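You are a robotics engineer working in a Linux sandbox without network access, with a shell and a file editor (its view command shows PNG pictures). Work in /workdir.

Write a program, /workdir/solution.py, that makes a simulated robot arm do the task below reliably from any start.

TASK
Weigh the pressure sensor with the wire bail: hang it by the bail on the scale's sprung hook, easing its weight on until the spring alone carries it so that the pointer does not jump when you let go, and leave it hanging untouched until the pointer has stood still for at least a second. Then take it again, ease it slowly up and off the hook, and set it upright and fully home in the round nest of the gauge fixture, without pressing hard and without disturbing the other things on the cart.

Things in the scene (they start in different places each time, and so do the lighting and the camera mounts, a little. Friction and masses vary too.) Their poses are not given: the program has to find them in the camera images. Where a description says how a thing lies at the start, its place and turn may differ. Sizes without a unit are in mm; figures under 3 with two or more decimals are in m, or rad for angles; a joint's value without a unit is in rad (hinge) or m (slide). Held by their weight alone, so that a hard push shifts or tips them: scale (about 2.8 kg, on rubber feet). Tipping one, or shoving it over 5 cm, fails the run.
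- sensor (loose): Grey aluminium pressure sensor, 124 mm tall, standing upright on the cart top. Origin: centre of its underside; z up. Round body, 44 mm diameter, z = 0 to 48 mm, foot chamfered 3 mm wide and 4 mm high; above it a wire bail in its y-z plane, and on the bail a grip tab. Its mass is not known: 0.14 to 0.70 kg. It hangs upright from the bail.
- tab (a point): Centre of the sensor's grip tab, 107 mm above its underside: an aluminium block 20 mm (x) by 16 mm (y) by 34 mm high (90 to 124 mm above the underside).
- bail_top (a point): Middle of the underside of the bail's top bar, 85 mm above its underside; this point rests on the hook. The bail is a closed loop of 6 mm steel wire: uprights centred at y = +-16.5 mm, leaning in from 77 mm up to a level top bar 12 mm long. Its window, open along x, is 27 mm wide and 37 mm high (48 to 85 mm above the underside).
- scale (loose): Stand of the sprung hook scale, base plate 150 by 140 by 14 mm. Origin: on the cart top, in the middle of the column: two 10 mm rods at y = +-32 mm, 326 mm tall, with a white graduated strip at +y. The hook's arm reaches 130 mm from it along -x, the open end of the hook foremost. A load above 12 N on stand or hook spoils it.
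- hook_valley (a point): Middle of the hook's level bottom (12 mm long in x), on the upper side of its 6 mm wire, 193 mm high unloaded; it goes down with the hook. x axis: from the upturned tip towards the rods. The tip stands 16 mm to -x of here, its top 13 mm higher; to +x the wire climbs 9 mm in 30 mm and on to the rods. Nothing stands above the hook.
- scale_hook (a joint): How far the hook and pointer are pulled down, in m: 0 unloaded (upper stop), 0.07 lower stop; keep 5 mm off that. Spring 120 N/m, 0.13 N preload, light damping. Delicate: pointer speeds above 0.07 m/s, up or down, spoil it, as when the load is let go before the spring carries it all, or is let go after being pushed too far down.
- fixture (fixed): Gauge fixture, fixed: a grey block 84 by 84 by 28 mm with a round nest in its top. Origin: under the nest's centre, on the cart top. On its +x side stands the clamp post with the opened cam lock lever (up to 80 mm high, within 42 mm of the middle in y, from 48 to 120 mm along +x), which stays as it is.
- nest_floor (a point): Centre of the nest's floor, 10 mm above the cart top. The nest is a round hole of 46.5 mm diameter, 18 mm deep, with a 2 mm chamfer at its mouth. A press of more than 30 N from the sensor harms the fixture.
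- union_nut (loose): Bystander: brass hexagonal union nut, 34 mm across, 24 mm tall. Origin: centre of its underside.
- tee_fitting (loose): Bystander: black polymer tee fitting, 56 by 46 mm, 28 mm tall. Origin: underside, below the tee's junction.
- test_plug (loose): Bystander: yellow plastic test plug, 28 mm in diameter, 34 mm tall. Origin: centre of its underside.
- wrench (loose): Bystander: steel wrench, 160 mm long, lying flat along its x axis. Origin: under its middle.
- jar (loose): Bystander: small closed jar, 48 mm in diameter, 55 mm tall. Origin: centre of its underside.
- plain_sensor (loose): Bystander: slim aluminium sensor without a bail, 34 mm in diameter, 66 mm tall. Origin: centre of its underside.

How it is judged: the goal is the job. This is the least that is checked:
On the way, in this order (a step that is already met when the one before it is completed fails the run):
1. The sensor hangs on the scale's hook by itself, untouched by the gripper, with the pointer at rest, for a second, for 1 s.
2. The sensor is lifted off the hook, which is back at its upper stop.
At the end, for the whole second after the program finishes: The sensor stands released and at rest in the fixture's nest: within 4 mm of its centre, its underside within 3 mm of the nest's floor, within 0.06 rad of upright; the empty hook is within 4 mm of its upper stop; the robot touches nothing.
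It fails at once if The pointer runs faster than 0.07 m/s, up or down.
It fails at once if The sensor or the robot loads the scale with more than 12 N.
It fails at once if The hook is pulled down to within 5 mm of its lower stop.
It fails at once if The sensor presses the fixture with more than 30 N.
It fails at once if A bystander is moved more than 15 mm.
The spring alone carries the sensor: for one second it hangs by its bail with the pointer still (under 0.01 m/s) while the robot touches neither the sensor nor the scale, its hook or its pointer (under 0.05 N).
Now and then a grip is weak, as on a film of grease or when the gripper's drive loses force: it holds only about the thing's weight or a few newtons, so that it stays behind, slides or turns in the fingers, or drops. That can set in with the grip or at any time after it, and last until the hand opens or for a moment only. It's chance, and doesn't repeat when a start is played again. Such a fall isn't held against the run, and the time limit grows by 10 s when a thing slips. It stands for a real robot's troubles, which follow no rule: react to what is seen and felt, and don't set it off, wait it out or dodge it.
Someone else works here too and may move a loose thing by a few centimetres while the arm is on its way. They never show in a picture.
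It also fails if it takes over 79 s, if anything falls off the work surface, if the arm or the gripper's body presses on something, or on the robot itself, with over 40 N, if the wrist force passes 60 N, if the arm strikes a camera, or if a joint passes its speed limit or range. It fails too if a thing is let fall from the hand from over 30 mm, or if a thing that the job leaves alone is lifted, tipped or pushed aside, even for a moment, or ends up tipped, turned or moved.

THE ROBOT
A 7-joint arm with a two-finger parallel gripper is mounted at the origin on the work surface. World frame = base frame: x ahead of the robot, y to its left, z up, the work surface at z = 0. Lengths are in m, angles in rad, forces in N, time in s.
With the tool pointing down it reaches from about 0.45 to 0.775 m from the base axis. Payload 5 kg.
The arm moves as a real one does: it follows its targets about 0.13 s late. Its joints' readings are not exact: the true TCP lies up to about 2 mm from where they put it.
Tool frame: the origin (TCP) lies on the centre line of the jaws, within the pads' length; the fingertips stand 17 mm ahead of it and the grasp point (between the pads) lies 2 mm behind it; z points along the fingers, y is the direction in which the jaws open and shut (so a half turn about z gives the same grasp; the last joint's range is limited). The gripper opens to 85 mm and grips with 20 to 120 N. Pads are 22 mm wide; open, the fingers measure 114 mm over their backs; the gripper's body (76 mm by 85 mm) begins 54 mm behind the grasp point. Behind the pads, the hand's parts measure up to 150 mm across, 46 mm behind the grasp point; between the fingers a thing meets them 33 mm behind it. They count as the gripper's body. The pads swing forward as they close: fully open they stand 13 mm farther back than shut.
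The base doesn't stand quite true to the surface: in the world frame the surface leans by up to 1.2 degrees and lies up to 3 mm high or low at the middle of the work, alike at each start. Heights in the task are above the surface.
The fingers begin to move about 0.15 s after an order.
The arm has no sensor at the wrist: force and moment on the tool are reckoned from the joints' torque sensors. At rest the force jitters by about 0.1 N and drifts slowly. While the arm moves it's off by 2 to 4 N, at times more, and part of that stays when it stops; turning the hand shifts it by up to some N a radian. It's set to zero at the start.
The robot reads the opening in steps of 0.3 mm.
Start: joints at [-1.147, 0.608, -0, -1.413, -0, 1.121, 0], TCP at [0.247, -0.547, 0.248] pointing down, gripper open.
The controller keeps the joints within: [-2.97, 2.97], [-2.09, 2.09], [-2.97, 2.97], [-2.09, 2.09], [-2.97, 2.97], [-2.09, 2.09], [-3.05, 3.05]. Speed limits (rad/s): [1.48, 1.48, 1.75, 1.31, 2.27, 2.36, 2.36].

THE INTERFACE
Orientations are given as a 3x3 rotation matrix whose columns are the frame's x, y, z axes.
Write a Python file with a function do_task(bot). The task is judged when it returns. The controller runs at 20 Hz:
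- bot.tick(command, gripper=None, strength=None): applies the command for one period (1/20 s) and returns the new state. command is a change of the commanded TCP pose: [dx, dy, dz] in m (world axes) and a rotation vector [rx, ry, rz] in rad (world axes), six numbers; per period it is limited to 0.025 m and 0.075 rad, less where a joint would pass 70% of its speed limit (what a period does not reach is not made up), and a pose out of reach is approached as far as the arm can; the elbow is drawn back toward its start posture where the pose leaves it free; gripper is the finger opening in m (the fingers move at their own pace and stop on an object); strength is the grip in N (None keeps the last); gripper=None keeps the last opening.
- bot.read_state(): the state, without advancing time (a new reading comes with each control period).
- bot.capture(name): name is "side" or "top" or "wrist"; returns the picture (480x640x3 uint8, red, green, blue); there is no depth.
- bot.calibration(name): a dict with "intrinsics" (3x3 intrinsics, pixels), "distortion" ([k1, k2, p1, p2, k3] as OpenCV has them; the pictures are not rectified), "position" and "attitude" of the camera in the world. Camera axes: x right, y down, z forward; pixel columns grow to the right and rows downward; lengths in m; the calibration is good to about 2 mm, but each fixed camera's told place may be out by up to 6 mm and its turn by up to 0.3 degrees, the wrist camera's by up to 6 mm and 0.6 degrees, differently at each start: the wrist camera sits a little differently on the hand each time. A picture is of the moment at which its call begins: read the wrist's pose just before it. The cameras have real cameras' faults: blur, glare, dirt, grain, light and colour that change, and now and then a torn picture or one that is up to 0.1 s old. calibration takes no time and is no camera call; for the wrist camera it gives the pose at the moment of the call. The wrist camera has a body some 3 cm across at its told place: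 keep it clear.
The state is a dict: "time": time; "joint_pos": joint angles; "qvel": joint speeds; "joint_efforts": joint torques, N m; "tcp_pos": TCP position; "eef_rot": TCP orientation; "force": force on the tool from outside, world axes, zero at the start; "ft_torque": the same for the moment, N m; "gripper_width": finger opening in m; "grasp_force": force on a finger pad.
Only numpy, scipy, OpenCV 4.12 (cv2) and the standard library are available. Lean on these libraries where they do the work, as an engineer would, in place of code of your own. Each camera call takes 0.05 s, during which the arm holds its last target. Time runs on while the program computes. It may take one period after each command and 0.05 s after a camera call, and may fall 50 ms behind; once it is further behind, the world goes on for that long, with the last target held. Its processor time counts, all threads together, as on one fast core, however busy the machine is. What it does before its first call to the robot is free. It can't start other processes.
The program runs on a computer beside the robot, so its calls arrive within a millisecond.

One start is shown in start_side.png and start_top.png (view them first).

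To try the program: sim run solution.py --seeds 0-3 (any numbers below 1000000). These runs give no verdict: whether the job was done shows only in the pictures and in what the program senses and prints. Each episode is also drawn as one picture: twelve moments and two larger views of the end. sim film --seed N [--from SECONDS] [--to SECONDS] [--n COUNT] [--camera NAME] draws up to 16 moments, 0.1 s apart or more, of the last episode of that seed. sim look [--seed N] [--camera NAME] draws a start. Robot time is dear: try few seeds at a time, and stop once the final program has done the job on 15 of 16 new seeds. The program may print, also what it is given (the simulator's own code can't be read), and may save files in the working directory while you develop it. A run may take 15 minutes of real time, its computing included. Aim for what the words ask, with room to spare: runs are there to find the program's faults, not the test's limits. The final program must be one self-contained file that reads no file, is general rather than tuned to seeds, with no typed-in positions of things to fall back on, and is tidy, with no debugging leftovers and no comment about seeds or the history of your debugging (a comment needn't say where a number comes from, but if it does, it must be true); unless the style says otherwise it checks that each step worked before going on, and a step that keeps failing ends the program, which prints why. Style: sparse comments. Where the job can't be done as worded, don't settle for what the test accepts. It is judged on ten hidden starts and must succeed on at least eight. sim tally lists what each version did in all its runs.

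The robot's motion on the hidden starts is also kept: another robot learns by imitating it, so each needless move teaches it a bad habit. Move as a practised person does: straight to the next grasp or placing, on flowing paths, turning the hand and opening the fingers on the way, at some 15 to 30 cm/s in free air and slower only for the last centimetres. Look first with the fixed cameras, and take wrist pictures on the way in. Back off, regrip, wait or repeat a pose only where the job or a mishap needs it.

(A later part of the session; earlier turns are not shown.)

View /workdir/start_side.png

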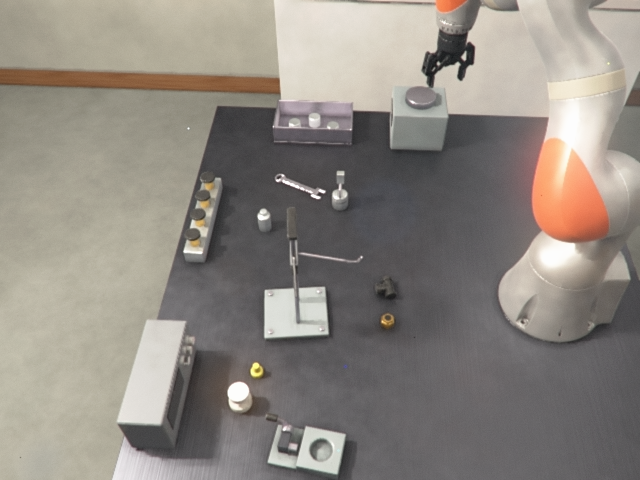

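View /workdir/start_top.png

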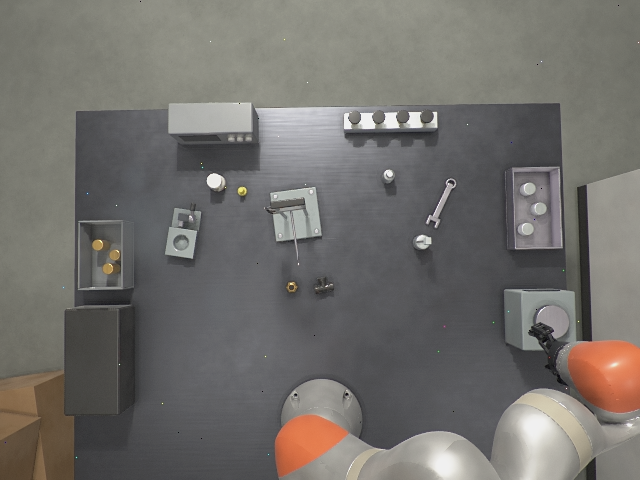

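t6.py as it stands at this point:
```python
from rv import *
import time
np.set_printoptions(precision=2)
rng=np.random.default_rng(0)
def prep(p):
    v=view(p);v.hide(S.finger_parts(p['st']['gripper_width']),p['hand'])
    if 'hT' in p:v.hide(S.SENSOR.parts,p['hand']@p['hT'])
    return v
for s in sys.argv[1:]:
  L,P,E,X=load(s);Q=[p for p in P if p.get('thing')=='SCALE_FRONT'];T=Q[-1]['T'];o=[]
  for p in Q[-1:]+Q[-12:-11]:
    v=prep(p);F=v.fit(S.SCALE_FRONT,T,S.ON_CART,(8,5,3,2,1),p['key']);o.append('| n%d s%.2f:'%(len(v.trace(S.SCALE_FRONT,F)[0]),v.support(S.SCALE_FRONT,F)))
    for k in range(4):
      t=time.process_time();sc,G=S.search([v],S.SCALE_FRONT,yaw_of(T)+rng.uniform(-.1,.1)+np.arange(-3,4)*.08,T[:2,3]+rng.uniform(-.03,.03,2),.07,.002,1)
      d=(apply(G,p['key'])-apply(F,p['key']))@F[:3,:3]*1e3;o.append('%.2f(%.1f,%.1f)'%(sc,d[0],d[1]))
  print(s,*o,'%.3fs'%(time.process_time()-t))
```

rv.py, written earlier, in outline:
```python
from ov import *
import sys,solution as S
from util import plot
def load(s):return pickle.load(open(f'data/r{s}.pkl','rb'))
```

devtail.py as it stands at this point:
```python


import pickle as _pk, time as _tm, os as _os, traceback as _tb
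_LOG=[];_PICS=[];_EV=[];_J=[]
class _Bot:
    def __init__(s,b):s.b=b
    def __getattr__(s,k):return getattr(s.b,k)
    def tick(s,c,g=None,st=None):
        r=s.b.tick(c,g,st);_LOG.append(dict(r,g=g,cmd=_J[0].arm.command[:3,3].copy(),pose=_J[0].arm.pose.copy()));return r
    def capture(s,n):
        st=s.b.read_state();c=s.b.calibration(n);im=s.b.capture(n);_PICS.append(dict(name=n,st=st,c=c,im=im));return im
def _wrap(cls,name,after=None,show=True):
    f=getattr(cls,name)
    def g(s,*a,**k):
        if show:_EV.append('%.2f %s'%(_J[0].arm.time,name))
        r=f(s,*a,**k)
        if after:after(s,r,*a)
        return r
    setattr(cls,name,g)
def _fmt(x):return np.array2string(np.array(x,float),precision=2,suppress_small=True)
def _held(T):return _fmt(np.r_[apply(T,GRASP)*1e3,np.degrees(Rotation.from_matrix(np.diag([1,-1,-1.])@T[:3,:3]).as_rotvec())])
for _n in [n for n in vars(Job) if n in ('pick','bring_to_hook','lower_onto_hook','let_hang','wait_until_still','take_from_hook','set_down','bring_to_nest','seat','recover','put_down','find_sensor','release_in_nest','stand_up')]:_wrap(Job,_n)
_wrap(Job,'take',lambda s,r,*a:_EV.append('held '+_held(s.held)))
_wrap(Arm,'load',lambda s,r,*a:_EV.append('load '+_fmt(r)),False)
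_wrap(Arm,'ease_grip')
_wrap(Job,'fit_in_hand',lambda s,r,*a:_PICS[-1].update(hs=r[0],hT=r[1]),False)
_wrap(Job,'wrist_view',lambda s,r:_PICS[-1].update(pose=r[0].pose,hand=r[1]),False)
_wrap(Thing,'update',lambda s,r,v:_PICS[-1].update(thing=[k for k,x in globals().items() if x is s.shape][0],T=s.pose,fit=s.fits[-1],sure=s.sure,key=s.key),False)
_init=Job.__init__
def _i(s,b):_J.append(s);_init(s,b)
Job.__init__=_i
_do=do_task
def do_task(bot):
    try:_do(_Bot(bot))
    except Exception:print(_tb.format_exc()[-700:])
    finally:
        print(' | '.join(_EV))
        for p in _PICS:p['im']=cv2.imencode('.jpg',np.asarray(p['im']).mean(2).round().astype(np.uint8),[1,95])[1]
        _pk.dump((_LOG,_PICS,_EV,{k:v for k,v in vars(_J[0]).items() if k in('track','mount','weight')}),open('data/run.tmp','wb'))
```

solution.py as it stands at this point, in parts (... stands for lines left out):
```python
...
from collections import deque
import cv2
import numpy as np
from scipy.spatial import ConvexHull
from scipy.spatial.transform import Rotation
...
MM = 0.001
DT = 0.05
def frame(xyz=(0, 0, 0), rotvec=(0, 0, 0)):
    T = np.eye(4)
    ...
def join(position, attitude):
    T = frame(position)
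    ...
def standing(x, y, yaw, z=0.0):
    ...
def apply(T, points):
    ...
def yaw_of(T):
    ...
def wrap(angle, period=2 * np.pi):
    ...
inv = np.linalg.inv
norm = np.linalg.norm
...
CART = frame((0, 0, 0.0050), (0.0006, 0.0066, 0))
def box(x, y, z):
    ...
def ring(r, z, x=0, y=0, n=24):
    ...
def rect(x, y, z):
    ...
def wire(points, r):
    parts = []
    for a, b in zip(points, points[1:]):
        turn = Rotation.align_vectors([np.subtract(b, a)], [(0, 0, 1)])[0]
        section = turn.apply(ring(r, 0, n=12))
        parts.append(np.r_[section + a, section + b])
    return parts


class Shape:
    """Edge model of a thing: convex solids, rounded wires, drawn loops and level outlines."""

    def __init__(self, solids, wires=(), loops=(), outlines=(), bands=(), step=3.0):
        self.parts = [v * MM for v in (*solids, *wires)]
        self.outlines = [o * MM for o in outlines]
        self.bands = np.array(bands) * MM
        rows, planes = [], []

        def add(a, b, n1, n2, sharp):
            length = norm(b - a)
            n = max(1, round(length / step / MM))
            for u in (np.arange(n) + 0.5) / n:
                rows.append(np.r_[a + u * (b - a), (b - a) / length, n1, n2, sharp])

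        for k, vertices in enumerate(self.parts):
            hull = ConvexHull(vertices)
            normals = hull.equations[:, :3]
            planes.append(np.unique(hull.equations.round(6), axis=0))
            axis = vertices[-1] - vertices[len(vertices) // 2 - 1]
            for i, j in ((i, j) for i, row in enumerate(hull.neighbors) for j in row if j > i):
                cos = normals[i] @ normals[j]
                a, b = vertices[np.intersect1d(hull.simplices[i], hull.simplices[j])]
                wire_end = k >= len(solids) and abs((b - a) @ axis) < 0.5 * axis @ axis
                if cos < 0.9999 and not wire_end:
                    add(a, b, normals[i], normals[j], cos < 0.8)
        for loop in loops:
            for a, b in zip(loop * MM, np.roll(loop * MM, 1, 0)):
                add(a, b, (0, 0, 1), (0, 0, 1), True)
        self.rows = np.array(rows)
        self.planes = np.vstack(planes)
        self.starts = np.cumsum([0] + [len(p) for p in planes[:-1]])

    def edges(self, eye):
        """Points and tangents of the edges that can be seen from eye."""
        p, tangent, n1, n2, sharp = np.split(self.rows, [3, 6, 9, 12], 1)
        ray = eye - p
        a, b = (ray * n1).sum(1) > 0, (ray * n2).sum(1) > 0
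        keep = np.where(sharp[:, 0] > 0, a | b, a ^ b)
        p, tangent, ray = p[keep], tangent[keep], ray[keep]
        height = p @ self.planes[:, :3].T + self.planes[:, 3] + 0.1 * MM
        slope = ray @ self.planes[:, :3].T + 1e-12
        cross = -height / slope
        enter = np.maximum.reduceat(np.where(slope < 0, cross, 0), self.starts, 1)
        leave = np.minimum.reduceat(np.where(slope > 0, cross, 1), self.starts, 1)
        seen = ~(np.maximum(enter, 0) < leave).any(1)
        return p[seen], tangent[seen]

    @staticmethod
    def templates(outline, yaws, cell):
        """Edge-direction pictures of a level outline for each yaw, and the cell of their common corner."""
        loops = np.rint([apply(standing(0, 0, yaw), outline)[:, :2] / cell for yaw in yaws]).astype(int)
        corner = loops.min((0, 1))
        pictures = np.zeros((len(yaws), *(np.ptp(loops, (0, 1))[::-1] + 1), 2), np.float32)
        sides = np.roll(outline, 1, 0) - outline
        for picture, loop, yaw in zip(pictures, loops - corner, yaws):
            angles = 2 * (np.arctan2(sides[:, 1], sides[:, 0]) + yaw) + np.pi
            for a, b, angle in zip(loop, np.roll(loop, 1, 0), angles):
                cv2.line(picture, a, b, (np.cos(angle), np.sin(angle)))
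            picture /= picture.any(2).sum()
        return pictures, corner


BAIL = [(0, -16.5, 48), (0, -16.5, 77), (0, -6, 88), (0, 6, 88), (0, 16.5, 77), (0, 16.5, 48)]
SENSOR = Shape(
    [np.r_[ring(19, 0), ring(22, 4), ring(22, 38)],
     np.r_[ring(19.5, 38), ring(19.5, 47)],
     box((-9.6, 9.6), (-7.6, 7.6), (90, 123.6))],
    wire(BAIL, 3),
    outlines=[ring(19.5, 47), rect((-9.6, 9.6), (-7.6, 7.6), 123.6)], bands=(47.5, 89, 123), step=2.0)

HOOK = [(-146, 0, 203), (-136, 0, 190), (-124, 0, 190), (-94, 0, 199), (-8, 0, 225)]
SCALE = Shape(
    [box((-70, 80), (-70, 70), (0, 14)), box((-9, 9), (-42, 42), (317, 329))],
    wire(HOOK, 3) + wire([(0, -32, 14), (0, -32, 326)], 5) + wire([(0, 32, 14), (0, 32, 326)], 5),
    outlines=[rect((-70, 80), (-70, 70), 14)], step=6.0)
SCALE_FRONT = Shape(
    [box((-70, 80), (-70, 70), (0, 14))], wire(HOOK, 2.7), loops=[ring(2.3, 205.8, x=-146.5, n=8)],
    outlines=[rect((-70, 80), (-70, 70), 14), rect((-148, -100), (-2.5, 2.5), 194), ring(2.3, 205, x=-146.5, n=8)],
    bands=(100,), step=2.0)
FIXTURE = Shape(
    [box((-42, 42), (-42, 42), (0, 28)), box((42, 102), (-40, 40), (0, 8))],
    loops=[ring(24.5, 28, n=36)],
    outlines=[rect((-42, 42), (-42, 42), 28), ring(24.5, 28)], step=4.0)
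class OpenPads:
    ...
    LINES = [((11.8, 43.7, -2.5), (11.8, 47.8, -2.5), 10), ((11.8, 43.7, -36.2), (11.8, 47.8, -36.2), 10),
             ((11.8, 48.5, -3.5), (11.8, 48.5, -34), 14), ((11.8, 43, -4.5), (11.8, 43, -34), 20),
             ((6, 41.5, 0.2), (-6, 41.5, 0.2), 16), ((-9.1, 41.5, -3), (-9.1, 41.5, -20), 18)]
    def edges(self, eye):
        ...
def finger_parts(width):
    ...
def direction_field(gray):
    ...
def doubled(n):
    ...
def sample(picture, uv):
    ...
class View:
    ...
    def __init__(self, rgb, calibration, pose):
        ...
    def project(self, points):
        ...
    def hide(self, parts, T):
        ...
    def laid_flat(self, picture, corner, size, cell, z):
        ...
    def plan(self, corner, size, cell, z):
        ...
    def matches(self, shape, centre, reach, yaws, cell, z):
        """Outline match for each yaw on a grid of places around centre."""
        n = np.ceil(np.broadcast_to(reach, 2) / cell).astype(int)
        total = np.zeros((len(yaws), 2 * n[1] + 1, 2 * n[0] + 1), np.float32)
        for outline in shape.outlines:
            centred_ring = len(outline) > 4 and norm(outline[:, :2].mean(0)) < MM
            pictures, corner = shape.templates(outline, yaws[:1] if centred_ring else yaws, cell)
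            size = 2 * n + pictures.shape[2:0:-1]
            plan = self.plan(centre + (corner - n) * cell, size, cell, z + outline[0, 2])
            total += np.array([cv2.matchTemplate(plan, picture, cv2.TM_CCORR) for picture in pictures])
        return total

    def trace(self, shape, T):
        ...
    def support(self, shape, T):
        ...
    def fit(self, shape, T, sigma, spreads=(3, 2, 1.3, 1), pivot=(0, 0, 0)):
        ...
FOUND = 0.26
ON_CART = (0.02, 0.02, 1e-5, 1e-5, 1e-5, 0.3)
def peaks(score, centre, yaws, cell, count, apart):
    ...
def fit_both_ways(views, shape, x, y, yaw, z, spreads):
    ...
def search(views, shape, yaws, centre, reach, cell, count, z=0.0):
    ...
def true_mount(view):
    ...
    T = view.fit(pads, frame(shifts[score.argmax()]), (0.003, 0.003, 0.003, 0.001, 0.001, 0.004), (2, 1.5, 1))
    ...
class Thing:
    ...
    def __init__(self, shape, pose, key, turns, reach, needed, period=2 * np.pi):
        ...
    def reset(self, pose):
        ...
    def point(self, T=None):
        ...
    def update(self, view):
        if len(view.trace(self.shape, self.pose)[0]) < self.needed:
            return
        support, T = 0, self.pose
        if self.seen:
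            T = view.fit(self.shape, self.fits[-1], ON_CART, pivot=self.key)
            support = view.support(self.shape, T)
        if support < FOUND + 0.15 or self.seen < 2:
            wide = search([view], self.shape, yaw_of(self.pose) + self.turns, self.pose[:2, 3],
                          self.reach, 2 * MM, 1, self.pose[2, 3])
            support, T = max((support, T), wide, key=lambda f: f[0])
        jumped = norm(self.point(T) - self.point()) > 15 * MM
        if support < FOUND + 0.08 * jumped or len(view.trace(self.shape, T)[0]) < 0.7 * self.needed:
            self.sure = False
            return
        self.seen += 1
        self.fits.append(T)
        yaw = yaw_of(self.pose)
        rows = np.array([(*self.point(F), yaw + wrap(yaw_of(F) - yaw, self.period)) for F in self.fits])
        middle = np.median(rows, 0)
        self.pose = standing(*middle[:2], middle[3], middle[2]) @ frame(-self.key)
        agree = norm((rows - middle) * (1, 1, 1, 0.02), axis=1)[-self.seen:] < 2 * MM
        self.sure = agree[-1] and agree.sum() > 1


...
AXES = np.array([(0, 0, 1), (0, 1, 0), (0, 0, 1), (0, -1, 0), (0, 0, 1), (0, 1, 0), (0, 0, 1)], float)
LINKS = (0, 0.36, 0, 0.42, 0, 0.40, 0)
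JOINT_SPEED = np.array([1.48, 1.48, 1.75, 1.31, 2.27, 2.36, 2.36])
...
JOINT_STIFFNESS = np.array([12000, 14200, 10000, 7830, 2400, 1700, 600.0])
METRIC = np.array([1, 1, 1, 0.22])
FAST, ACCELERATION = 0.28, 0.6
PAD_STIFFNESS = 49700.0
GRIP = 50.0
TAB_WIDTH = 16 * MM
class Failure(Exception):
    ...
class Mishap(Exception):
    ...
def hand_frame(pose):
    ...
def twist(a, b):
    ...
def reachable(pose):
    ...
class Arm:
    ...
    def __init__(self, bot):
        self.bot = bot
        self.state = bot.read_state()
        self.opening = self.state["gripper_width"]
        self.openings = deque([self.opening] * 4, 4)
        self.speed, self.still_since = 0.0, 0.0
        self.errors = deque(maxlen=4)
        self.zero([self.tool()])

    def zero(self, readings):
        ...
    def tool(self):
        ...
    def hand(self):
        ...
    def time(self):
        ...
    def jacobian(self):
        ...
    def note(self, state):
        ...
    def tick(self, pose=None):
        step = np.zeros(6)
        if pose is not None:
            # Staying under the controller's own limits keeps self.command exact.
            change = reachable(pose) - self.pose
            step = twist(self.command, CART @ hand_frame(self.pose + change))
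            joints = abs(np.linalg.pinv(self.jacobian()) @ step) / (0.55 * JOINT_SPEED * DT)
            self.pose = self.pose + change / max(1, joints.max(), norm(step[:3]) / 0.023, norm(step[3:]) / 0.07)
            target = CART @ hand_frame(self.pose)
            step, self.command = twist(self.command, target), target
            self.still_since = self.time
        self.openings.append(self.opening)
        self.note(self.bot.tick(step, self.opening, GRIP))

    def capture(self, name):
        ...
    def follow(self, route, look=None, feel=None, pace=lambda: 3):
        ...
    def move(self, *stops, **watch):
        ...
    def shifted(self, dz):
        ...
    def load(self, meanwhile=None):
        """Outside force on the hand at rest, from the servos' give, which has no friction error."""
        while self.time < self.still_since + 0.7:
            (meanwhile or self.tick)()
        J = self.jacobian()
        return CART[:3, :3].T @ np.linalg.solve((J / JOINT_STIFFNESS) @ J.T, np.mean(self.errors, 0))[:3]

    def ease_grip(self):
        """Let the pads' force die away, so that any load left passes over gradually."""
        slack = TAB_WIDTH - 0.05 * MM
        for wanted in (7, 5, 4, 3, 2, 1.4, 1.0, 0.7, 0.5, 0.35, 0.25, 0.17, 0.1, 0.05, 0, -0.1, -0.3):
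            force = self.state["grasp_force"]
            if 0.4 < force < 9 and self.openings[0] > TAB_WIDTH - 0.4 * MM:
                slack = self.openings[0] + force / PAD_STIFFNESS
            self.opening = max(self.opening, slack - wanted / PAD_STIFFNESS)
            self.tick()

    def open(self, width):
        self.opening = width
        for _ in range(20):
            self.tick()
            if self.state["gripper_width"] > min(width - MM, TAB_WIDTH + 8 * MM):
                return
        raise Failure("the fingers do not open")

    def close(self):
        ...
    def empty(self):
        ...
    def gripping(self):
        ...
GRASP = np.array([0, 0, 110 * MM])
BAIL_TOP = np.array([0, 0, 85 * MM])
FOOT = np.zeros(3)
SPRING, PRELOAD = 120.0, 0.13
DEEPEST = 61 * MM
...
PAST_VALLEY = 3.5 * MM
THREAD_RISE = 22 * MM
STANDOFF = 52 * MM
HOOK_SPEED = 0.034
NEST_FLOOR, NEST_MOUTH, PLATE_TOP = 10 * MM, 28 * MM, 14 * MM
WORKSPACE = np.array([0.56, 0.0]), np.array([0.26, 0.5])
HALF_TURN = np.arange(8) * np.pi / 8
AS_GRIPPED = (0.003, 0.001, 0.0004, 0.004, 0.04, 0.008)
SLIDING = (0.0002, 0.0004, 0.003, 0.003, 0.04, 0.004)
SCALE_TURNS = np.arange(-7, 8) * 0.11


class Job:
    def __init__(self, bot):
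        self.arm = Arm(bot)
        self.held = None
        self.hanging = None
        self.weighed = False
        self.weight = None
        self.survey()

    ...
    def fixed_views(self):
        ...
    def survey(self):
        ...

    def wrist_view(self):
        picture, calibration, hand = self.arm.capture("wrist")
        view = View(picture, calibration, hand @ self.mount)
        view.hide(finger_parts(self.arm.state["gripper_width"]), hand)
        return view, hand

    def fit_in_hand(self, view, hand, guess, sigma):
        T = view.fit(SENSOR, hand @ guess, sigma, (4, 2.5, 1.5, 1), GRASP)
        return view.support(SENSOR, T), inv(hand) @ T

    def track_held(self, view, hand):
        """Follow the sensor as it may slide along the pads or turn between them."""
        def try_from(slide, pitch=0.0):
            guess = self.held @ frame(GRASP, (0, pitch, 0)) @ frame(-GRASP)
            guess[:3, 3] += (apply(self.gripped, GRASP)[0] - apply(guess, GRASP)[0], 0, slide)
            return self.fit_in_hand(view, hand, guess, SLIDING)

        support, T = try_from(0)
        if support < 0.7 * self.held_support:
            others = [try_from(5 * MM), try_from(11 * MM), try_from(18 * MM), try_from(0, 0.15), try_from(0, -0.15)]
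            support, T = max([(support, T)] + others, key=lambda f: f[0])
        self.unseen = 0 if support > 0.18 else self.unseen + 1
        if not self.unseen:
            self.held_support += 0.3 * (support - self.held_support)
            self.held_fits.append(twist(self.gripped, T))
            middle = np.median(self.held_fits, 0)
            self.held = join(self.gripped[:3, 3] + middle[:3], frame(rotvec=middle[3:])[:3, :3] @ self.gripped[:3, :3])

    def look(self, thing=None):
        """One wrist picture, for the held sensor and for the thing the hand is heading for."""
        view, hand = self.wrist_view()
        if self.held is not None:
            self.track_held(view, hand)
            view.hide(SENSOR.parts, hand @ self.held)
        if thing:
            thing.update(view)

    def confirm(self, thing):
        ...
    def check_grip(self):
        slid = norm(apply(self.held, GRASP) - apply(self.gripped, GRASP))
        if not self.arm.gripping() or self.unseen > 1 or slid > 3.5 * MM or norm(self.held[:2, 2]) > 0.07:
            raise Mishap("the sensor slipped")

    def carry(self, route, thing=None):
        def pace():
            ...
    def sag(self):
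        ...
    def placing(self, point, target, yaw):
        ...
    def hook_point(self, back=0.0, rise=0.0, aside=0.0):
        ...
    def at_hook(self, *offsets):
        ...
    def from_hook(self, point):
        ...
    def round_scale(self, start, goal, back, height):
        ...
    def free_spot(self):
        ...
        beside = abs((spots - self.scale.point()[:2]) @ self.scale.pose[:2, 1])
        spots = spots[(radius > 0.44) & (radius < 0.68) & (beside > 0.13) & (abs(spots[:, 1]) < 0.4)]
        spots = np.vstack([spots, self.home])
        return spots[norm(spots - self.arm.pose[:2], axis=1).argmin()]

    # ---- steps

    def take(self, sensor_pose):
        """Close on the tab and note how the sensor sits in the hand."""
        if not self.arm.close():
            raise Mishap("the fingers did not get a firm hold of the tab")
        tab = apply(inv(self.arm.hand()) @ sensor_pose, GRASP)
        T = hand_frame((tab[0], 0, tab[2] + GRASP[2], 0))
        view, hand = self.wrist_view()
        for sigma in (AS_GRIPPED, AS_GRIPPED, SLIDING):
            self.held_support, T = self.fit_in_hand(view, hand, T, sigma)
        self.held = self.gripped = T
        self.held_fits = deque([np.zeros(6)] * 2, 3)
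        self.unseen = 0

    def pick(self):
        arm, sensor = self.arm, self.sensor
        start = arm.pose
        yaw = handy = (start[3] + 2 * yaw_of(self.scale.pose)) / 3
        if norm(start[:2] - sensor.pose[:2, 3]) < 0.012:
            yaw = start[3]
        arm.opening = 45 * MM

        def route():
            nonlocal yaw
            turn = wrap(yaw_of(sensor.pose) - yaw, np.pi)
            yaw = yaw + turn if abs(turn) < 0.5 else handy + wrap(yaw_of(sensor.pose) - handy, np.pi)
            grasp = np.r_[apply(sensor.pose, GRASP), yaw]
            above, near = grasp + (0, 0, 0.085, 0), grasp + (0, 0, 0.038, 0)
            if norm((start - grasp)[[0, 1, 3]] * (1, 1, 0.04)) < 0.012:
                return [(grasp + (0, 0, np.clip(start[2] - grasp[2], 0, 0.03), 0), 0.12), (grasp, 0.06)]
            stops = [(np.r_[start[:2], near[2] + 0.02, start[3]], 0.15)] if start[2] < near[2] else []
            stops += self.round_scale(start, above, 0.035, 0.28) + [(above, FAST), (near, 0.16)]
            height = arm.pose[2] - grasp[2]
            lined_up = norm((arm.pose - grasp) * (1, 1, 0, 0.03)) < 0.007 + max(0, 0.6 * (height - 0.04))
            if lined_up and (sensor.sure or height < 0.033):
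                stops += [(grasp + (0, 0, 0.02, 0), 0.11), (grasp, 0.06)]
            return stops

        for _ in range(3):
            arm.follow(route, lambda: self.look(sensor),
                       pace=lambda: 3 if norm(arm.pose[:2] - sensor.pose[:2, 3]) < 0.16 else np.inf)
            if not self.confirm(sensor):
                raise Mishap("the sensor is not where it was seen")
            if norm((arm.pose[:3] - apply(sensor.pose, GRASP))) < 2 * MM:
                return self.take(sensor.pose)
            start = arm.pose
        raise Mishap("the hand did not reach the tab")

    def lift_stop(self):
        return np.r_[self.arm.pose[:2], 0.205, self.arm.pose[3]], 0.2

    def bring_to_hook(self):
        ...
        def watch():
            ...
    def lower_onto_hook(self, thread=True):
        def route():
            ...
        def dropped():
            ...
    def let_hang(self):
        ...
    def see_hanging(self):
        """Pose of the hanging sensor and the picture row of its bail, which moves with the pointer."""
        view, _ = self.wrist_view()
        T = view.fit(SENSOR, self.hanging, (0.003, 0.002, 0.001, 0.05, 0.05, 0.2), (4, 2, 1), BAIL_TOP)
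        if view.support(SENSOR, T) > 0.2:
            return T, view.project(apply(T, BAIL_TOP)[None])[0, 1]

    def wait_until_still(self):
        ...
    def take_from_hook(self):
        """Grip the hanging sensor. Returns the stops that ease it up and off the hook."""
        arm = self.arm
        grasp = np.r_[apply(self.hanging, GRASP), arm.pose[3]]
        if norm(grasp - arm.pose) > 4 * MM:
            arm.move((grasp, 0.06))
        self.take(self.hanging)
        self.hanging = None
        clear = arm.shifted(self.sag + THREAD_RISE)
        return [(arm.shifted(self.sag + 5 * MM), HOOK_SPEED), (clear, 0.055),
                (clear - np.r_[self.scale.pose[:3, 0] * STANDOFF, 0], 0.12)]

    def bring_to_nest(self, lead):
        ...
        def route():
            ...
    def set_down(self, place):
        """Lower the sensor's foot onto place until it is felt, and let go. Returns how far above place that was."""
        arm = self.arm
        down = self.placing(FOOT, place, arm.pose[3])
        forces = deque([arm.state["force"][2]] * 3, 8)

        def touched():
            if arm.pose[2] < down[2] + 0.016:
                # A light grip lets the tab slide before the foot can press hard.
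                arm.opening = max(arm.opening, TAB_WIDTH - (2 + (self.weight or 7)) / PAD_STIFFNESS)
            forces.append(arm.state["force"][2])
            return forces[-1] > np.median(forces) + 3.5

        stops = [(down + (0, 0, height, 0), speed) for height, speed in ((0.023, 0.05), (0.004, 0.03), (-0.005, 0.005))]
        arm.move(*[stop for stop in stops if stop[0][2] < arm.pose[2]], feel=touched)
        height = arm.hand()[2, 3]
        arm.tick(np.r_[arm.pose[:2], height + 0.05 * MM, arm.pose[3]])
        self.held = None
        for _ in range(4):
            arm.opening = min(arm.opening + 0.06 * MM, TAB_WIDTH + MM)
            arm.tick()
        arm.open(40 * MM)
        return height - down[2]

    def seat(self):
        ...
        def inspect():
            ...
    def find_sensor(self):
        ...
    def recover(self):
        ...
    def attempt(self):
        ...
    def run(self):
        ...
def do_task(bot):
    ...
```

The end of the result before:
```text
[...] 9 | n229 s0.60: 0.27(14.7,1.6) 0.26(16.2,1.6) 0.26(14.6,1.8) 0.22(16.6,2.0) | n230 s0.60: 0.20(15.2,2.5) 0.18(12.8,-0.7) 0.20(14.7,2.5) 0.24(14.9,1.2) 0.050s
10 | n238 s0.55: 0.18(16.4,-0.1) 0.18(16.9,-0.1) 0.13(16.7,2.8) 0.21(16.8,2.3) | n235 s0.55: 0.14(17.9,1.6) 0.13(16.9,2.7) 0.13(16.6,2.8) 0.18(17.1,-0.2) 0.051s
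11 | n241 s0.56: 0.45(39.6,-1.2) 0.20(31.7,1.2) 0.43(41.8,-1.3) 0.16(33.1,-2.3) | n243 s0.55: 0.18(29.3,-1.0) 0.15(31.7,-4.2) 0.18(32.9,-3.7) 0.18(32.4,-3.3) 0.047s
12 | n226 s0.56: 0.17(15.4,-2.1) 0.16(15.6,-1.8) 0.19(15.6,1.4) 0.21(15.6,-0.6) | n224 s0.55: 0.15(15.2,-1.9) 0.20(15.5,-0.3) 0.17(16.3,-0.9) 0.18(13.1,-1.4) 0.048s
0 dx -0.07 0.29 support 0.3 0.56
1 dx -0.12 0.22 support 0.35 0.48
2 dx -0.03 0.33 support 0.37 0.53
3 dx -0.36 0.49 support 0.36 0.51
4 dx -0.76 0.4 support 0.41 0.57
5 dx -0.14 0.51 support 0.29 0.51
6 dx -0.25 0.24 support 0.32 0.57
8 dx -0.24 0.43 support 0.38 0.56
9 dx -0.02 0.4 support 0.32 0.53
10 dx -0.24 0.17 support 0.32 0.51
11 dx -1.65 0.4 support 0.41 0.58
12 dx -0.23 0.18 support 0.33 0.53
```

```bash
cd /workdir; python3 - <<'E'
s=open('part1.py').read()
s=s.replace("picture /= picture.any(2).sum()","picture /= np.sqrt(picture.any(2).sum())")
s=s.replace(", ring(2.3, 205, x=-146.5, n=8)],\n    bands","],\n    bands")
s=s.replace("centred_ring = len(outline) > 4 and norm(outline[:, :2].mean(0)) < MM","round_one = len(outline) > 4").replace("centred_ring","round_one")
a=s.index("SENSOR = Shape(");b=s.index("HOOK = [")
s=s[:a]+'''ROUND_BODY = [np.r_[ring(19, 0), ring(22, 4), ring(22, 38)], np.r_[ring(19.5, 38), ring(19.5, 47)]]
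BODY = Shape(ROUND_BODY, step=2.0)
SENSOR = Shape(
    ROUND_BODY + [box((-9.6, 9.6), (-7.6, 7.6), (90, 123.6))], wire(BAIL, 3),
    outlines=[ring(19.5, 47), rect((-9.6, 9.6), (-7.6, 7.6), 123.6)], bands=(47.5, 89, 123), step=2.0)

'''+s[b:]
open('part1.py','w').write(s)
s=open('part2.py').read()
s=s.replace('''        support, T = 0, self.pose
        if self.seen:
            T = view.fit(self.shape, self.fits[-1], ON_CART, pivot=self.key)
            support = view.support(self.shape, T)
        if support < FOUND + 0.15 or self.seen < 2:''','''        T = view.fit(self.shape, self.fits[-1], ON_CART, (3, 2, 1.3, 1) if self.sure else (6, 3, 1.5, 1), self.key)
        support = view.support(self.shape, T)
        if support < FOUND + 0.13 or not self.seen:''')
a=s.index("    def ease_grip");b=s.index("    def open(self")
s=s[:a]+'''    def ease_grip(self):
        """Let the pads' force die away, so that any load left passes over gradually."""
        self.opening = max(self.opening, TAB_WIDTH - 7 / PAD_STIFFNESS)
        for n in range(-4, 22):
            self.tick()
            force = self.state["grasp_force"]
            if force < 0.12 or self.opening > TAB_WIDTH + 2 * MM:
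                break
            if n >= 0:
                self.opening += 0.13 * 1.2 ** n * force / PAD_STIFFNESS

'''+s[b:]
s=s.replace("        self.openings = deque([self.opening] * 4, 4)\n","").replace("        self.openings.append(self.opening)\n","")
a=s.index("    def fit_in_hand");b=s.index("    def look(self")
s=s[:a]+'''    def body_shift(self, view, hand):
        """How far the held sensor's body seems to lie from its noted place; a slide or a turn both show here."""
        T = view.fit(BODY, hand @ self.held, (0.005, 0.001, 1e-5, 1e-5, 1e-5, 1e-5), (4, 2.5, 1.5, 1))
        return (inv(hand @ self.held) @ T)[0, 3] if view.support(BODY, T) > 0.2 else 0.02

    def hold_as(self, T, view, hand):
        self.held, self.shifts = T, deque([0, 0], 3)
        self.shift_at_rest = np.clip(self.body_shift(view, hand), -MM, MM)

    def track_held(self, view, hand):
        view.hide(SENSOR.parts[2:3], hand @ self.held, restore=True)

'''.replace('''    def track_held(self, view, hand):
        view.hide(SENSOR.parts[2:3], hand @ self.held, restore=True)
''','''    def track_held(self, view, hand):
        """Notice when the sensor slides along the pads or turns between them, and find its new place."""
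        self.shifts.append(self.body_shift(view, hand) - self.shift_at_rest)
        if abs(np.median(self.shifts)) < 1.3 * MM:
            return
        guesses = [self.held @ frame((0, 0, -slide * MM)) for slide in (2, 6, 11, 17)]
        guesses += [self.held @ frame(GRASP, (0, pitch, 0)) @ frame(-GRASP) for pitch in (-0.12, 0.12)]
        fits = [view.fit(SENSOR, hand @ guess, SLIDING, (3, 1.5, 1), GRASP) for guess in guesses]
        support, T = max(((view.support(SENSOR, T), T) for T in fits), key=lambda f: f[0])
        self.slipped = True
        if support > 0.22:
            self.hold_as(inv(hand) @ T, view, hand)
''')+s[b:]
a=s.index("        slid = norm(");b=s.index('            raise Mishap("the sensor slipped")')
s=s[:a]+"        if self.slipped or not self.arm.gripping():\n"+s[b:]
a=s.index("    def take(self");b=s.index("    def pick(self")
s=s[:a]+'''    def take(self, sensor_pose, lean):
        """Close on the tab and note how the sensor sits in the hand; lean is how far from upright it may be."""
        if not self.arm.close():
            raise Mishap("the fingers did not get a firm hold of the tab")
        view, hand = self.wrist_view()
        tab = apply(inv(hand) @ sensor_pose, GRASP)
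        T = hand @ hand_frame((tab[0], 0, tab[2] + GRASP[2], 0))
        T = view.fit(SENSOR, T, (0.003, 0.001, 0.0001, 0.004, lean, 0.008), (4, 2.5, 1.5, 1), GRASP)
        self.hold_as(inv(hand) @ T, view, hand)
        self.slipped = False

'''+s[b:]
s=s.replace("self.take(sensor.pose)","self.take(sensor.pose, 0.003)").replace("self.take(self.hanging)","self.take(self.hanging, 0.012)")
s=s.replace("AS_GRIPPED = (0.003, 0.001, 0.0004, 0.004, 0.04, 0.008)\n","").replace("(0.003, 0.002, 0.001, 0.05, 0.05, 0.2), (4, 2, 1), BAIL_TOP","(0.003, 0.002, 0.0002, 0.05, 0.05, 0.2), (4, 2, 1), BAIL_TOP")
s=s.replace("        self.weighed = False\n        self.weight","        self.slipped = self.weighed = False\n        self.weight")
s=s.replace('''        yaw = handy = (start[3] + 2 * yaw_of(self.scale.pose)) / 3
        if norm(start[:2] - sensor.pose[:2, 3]) < 0.012:
            yaw = start[3]
        arm.opening = 45 * MM

        def route():
            nonlocal yaw
            turn = wrap(yaw_of(sensor.pose) - yaw, np.pi)
            yaw = yaw + turn if abs(turn) < 0.5 else handy + wrap(yaw_of(sensor.pose) - handy, np.pi)
''','''        onward = np.r_[self.hook_point(), yaw_of(self.scale.pose)]
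        arm.opening = 45 * MM

        def handiest():
            """Of the two grasps half a turn apart, the one with the shorter way there and on."""
            first = wrap(yaw_of(sensor.pose), np.pi)
            grasps = [np.r_[sensor.point(), turn] for turn in (first, first - np.pi * np.sign(first))]
            return min(grasps, key=lambda g: norm((g - start) * METRIC) + norm((onward - g) * METRIC))[3]

        yaw = start[3] if norm(start[:2] - sensor.pose[:2, 3]) < 0.012 else handiest()

        def route():
            nonlocal yaw
            turn = wrap(yaw_of(sensor.pose) - yaw, np.pi)
            yaw = yaw + turn if abs(turn) < 0.5 else handiest()
''')
s=s.replace('''        return np.r_[self.arm.pose[:2], 0.205, self.arm.pose[3]], 0.2''','''        yaw = self.arm.pose[3]
        return np.r_[self.arm.pose[:2], 0.205, yaw + 0.2 * (yaw_of(self.scale.pose) - yaw)], 0.24''')
s=s.replace("for height, speed in ((0.023, 0.05), (0.004, 0.03), (-0.005, 0.005))]","\n                 for height, speed in ((0.023, 0.05), (doubt, 0.03), (-doubt, 0.005))]").replace("speed) \n","speed)\n")
s=s.replace("        forces = deque([arm.state[\"force\"][2]] * 3, 8)\n","        doubt = (10 if self.slipped else 4.5) * MM\n        forces = deque([arm.state[\"force\"][2]] * 3, 8)\n")
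open('part2.py','w').write(s)
s=open('devtail.py').read()
s=s.replace("_wrap(Job,'fit_in_hand',lambda s,r,*a:_PICS[-1].update(hs=r[0],hT=r[1]),False)","_wrap(Job,'body_shift',lambda s,r,*a:_PICS[-1].update(hs=r*1e3,hT=s.held),False)")
open('devtail.py','w').write(s)
E
cat part1.py part2.py > solution.py; export OMP_NUM_THREADS=1; A="0 1 2 3 4 5 6 8 9 10 11 12"; python3 t6.py $A
cat > t8.py <<'E'
from rv import *
import time
for i in range(12):
  d,_=start(i);vs=[S.View(d[n][1][0],d[n][0],cam(d[n][0])) for n in('top','side')];t=time.process_time()
  r=[S.search(vs,S.SENSOR,S.HALF_TURN,*S.WORKSPACE,.003,4),S.search(vs,S.SCALE,S.SCALE_TURNS,*S.WORKSPACE,.005,2),S.search(vs,S.FIXTURE,np.arange(-4,5)*.17,*S.WORKSPACE,.004,2)]
  print(i,*['%.2f (%.3f %.3f %.2f)'%(s,T[0,3],T[1,3],yaw_of(T)) for s,T in r],'%.2fs'%(time.process_time()-t))
E
python3 t8.py
```

```text
0 | n234 s0.54: 0.54(-0.1,-0.1) 0.54(0.0,0.0) 0.54(0.0,-2.3) 0.54(-0.0,-0.0) | n233 s0.57: 0.54(-0.0,-2.2) 0.54(0.0,0.1) 0.54(-0.1,0.0) 0.53(-0.0,0.1) 0.039s
1 | n233 s0.52: 0.53(-0.1,0.1) 0.52(0.0,-0.0) 0.47(-0.1,2.2) 0.51(-0.0,0.1) | n231 s0.51: 0.45(0.1,2.4) 0.44(-0.0,2.4) 0.51(0.1,-0.0) 0.51(0.0,-0.0) 0.044s
2 | n236 s0.57: 0.60(-0.0,1.7) 0.57(0.0,0.1) 0.58(0.1,0.0) 0.62(0.0,1.5) | n236 s0.58: 0.58(0.0,-0.0) 0.58(0.0,-0.1) 0.59(-0.1,1.5) 0.64(0.0,1.2) 0.038s
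3 | n225 s0.55: 0.46(-0.0,0.5) 0.46(-0.0,0.4) 0.46(-0.3,0.4) 0.46(-0.1,0.4) | n225 s0.57: 0.56(0.1,-0.3) 0.56(-0.0,-0.4) 0.45(-0.4,0.7) 0.55(0.1,-0.5) 0.039s
4 | n230 s0.60: 0.61(-0.0,0.1) 0.59(0.1,-0.0) 0.60(0.1,0.0) 0.55(0.0,-0.9) | n228 s0.60: 0.60(0.1,-0.0) 0.51(-0.1,-2.0) 0.53(-0.2,-1.7) 0.52(-0.1,-1.9) 0.037s
5 | n224 s0.49: 0.49(-0.1,0.2) 0.49(0.1,-0.1) 0.49(0.1,1.9) 0.51(-0.3,2.1) | n225 s0.49: 0.49(-0.0,0.1) 0.52(0.1,1.9) 0.49(-0.1,1.8) 0.49(0.2,-0.0) 0.037s
6 | n229 s0.46: 0.52(0.1,-0.8) 0.47(-0.1,-3.5) 0.52(0.0,-0.8) 0.47(0.0,-3.5) | n232 s0.48: 0.48(0.0,-3.0) 0.48(-0.0,0.1) 0.45(-0.1,-3.1) 0.48(-0.1,0.1) 0.041s
8 | n226 s0.40: 0.53(0.1,3.4) 0.45(0.0,2.3) 0.45(0.1,2.4) 0.53(0.1,4.0) | n230 s0.38: 0.54(0.1,5.3) 0.47(-0.1,2.8) 0.54(0.2,5.3) 0.54(0.1,5.3) 0.038s
9 | n229 s0.60: 0.60(0.1,-0.0) 0.59(0.1,-0.1) 0.60(0.1,1.4) 0.60(-0.1,1.4) | n230 s0.60: 0.59(0.0,-0.0) 0.61(0.0,1.4) 0.60(0.1,-0.0) 0.61(-0.0,1.6) 0.038s
10 | n238 s0.55: 0.55(0.0,-0.0) 0.46(0.1,3.3) 0.55(0.1,-0.0) 0.55(0.1,0.1) | n235 s0.55: 0.55(0.1,0.0) 0.46(0.1,3.2) 0.55(0.1,0.0) 0.55(0.0,-0.0) 0.041s
11 | n241 s0.56: 0.55(0.0,-1.6) 0.55(0.0,-1.6) 0.56(-0.0,-0.8) 0.56(0.0,-0.4) | n243 s0.55: 0.54(-0.0,0.0) 0.55(0.0,0.0) 0.47(0.0,-3.0) 0.54(-0.0,0.0) 0.037s
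12 | n226 s0.56: 0.55(0.1,0.2) 0.56(0.1,0.1) 0.56(-0.1,-0.3) 0.53(0.0,-1.7) | n224 s0.55: 0.57(-0.0,-1.4) 0.56(-0.1,-0.0) 0.56(0.1,0.0) 0.55(-0.2,-0.1) 0.038s
0 0.41 (0.449 -0.110 2.00) 0.54 (0.687 0.041 -0.39) 0.59 (0.395 0.281 -0.34) 0.45s
1 0.45 (0.413 -0.223 3.12) 0.60 (0.612 0.136 0.16) 0.59 (0.449 0.311 0.03) 0.44s
2 0.45 (0.500 -0.274 2.84) 0.57 (0.704 0.039 -0.23) 0.63 (0.419 0.188 -0.25) 0.44s
3 0.43 (0.571 -0.322 1.14) 0.54 (0.639 -0.055 -0.25) 0.64 (0.521 0.149 0.01) 0.44s
4 0.36 (0.471 -0.327 -2.73) 0.55 (0.681 -0.024 0.08) 0.61 (0.589 0.335 -0.02) 0.44s
5 0.42 (0.382 0.316 2.86) 0.59 (0.676 0.156 -0.04) 0.63 (0.426 -0.260 -0.18) 0.45s
6 0.50 (0.456 0.337 2.78) 0.53 (0.680 -0.040 -0.07) 0.60 (0.368 -0.249 0.24) 0.42s
7 0.40 (0.536 -0.199 1.08) 0.59 (0.708 0.068 0.14) 0.62 (0.418 0.320 -0.15) 0.42s
8 0.43 (0.475 0.237 1.43) 0.55 (0.665 0.066 0.24) 0.58 (0.381 -0.277 -0.18) 0.44s
9 0.34 (0.396 0.410 2.14) 0.57 (0.673 -0.096 0.13) 0.60 (0.450 -0.307 -0.29) 0.44s
10 0.33 (0.451 -0.213 1.60) 0.55 (0.648 0.044 0.28) 0.57 (0.440 0.254 -0.12) 0.43s
11 0.43 (0.531 0.348 1.58) 0.50 (0.550 -0.077 -0.03) 0.52 (0.469 -0.287 -0.01) 0.44s
```

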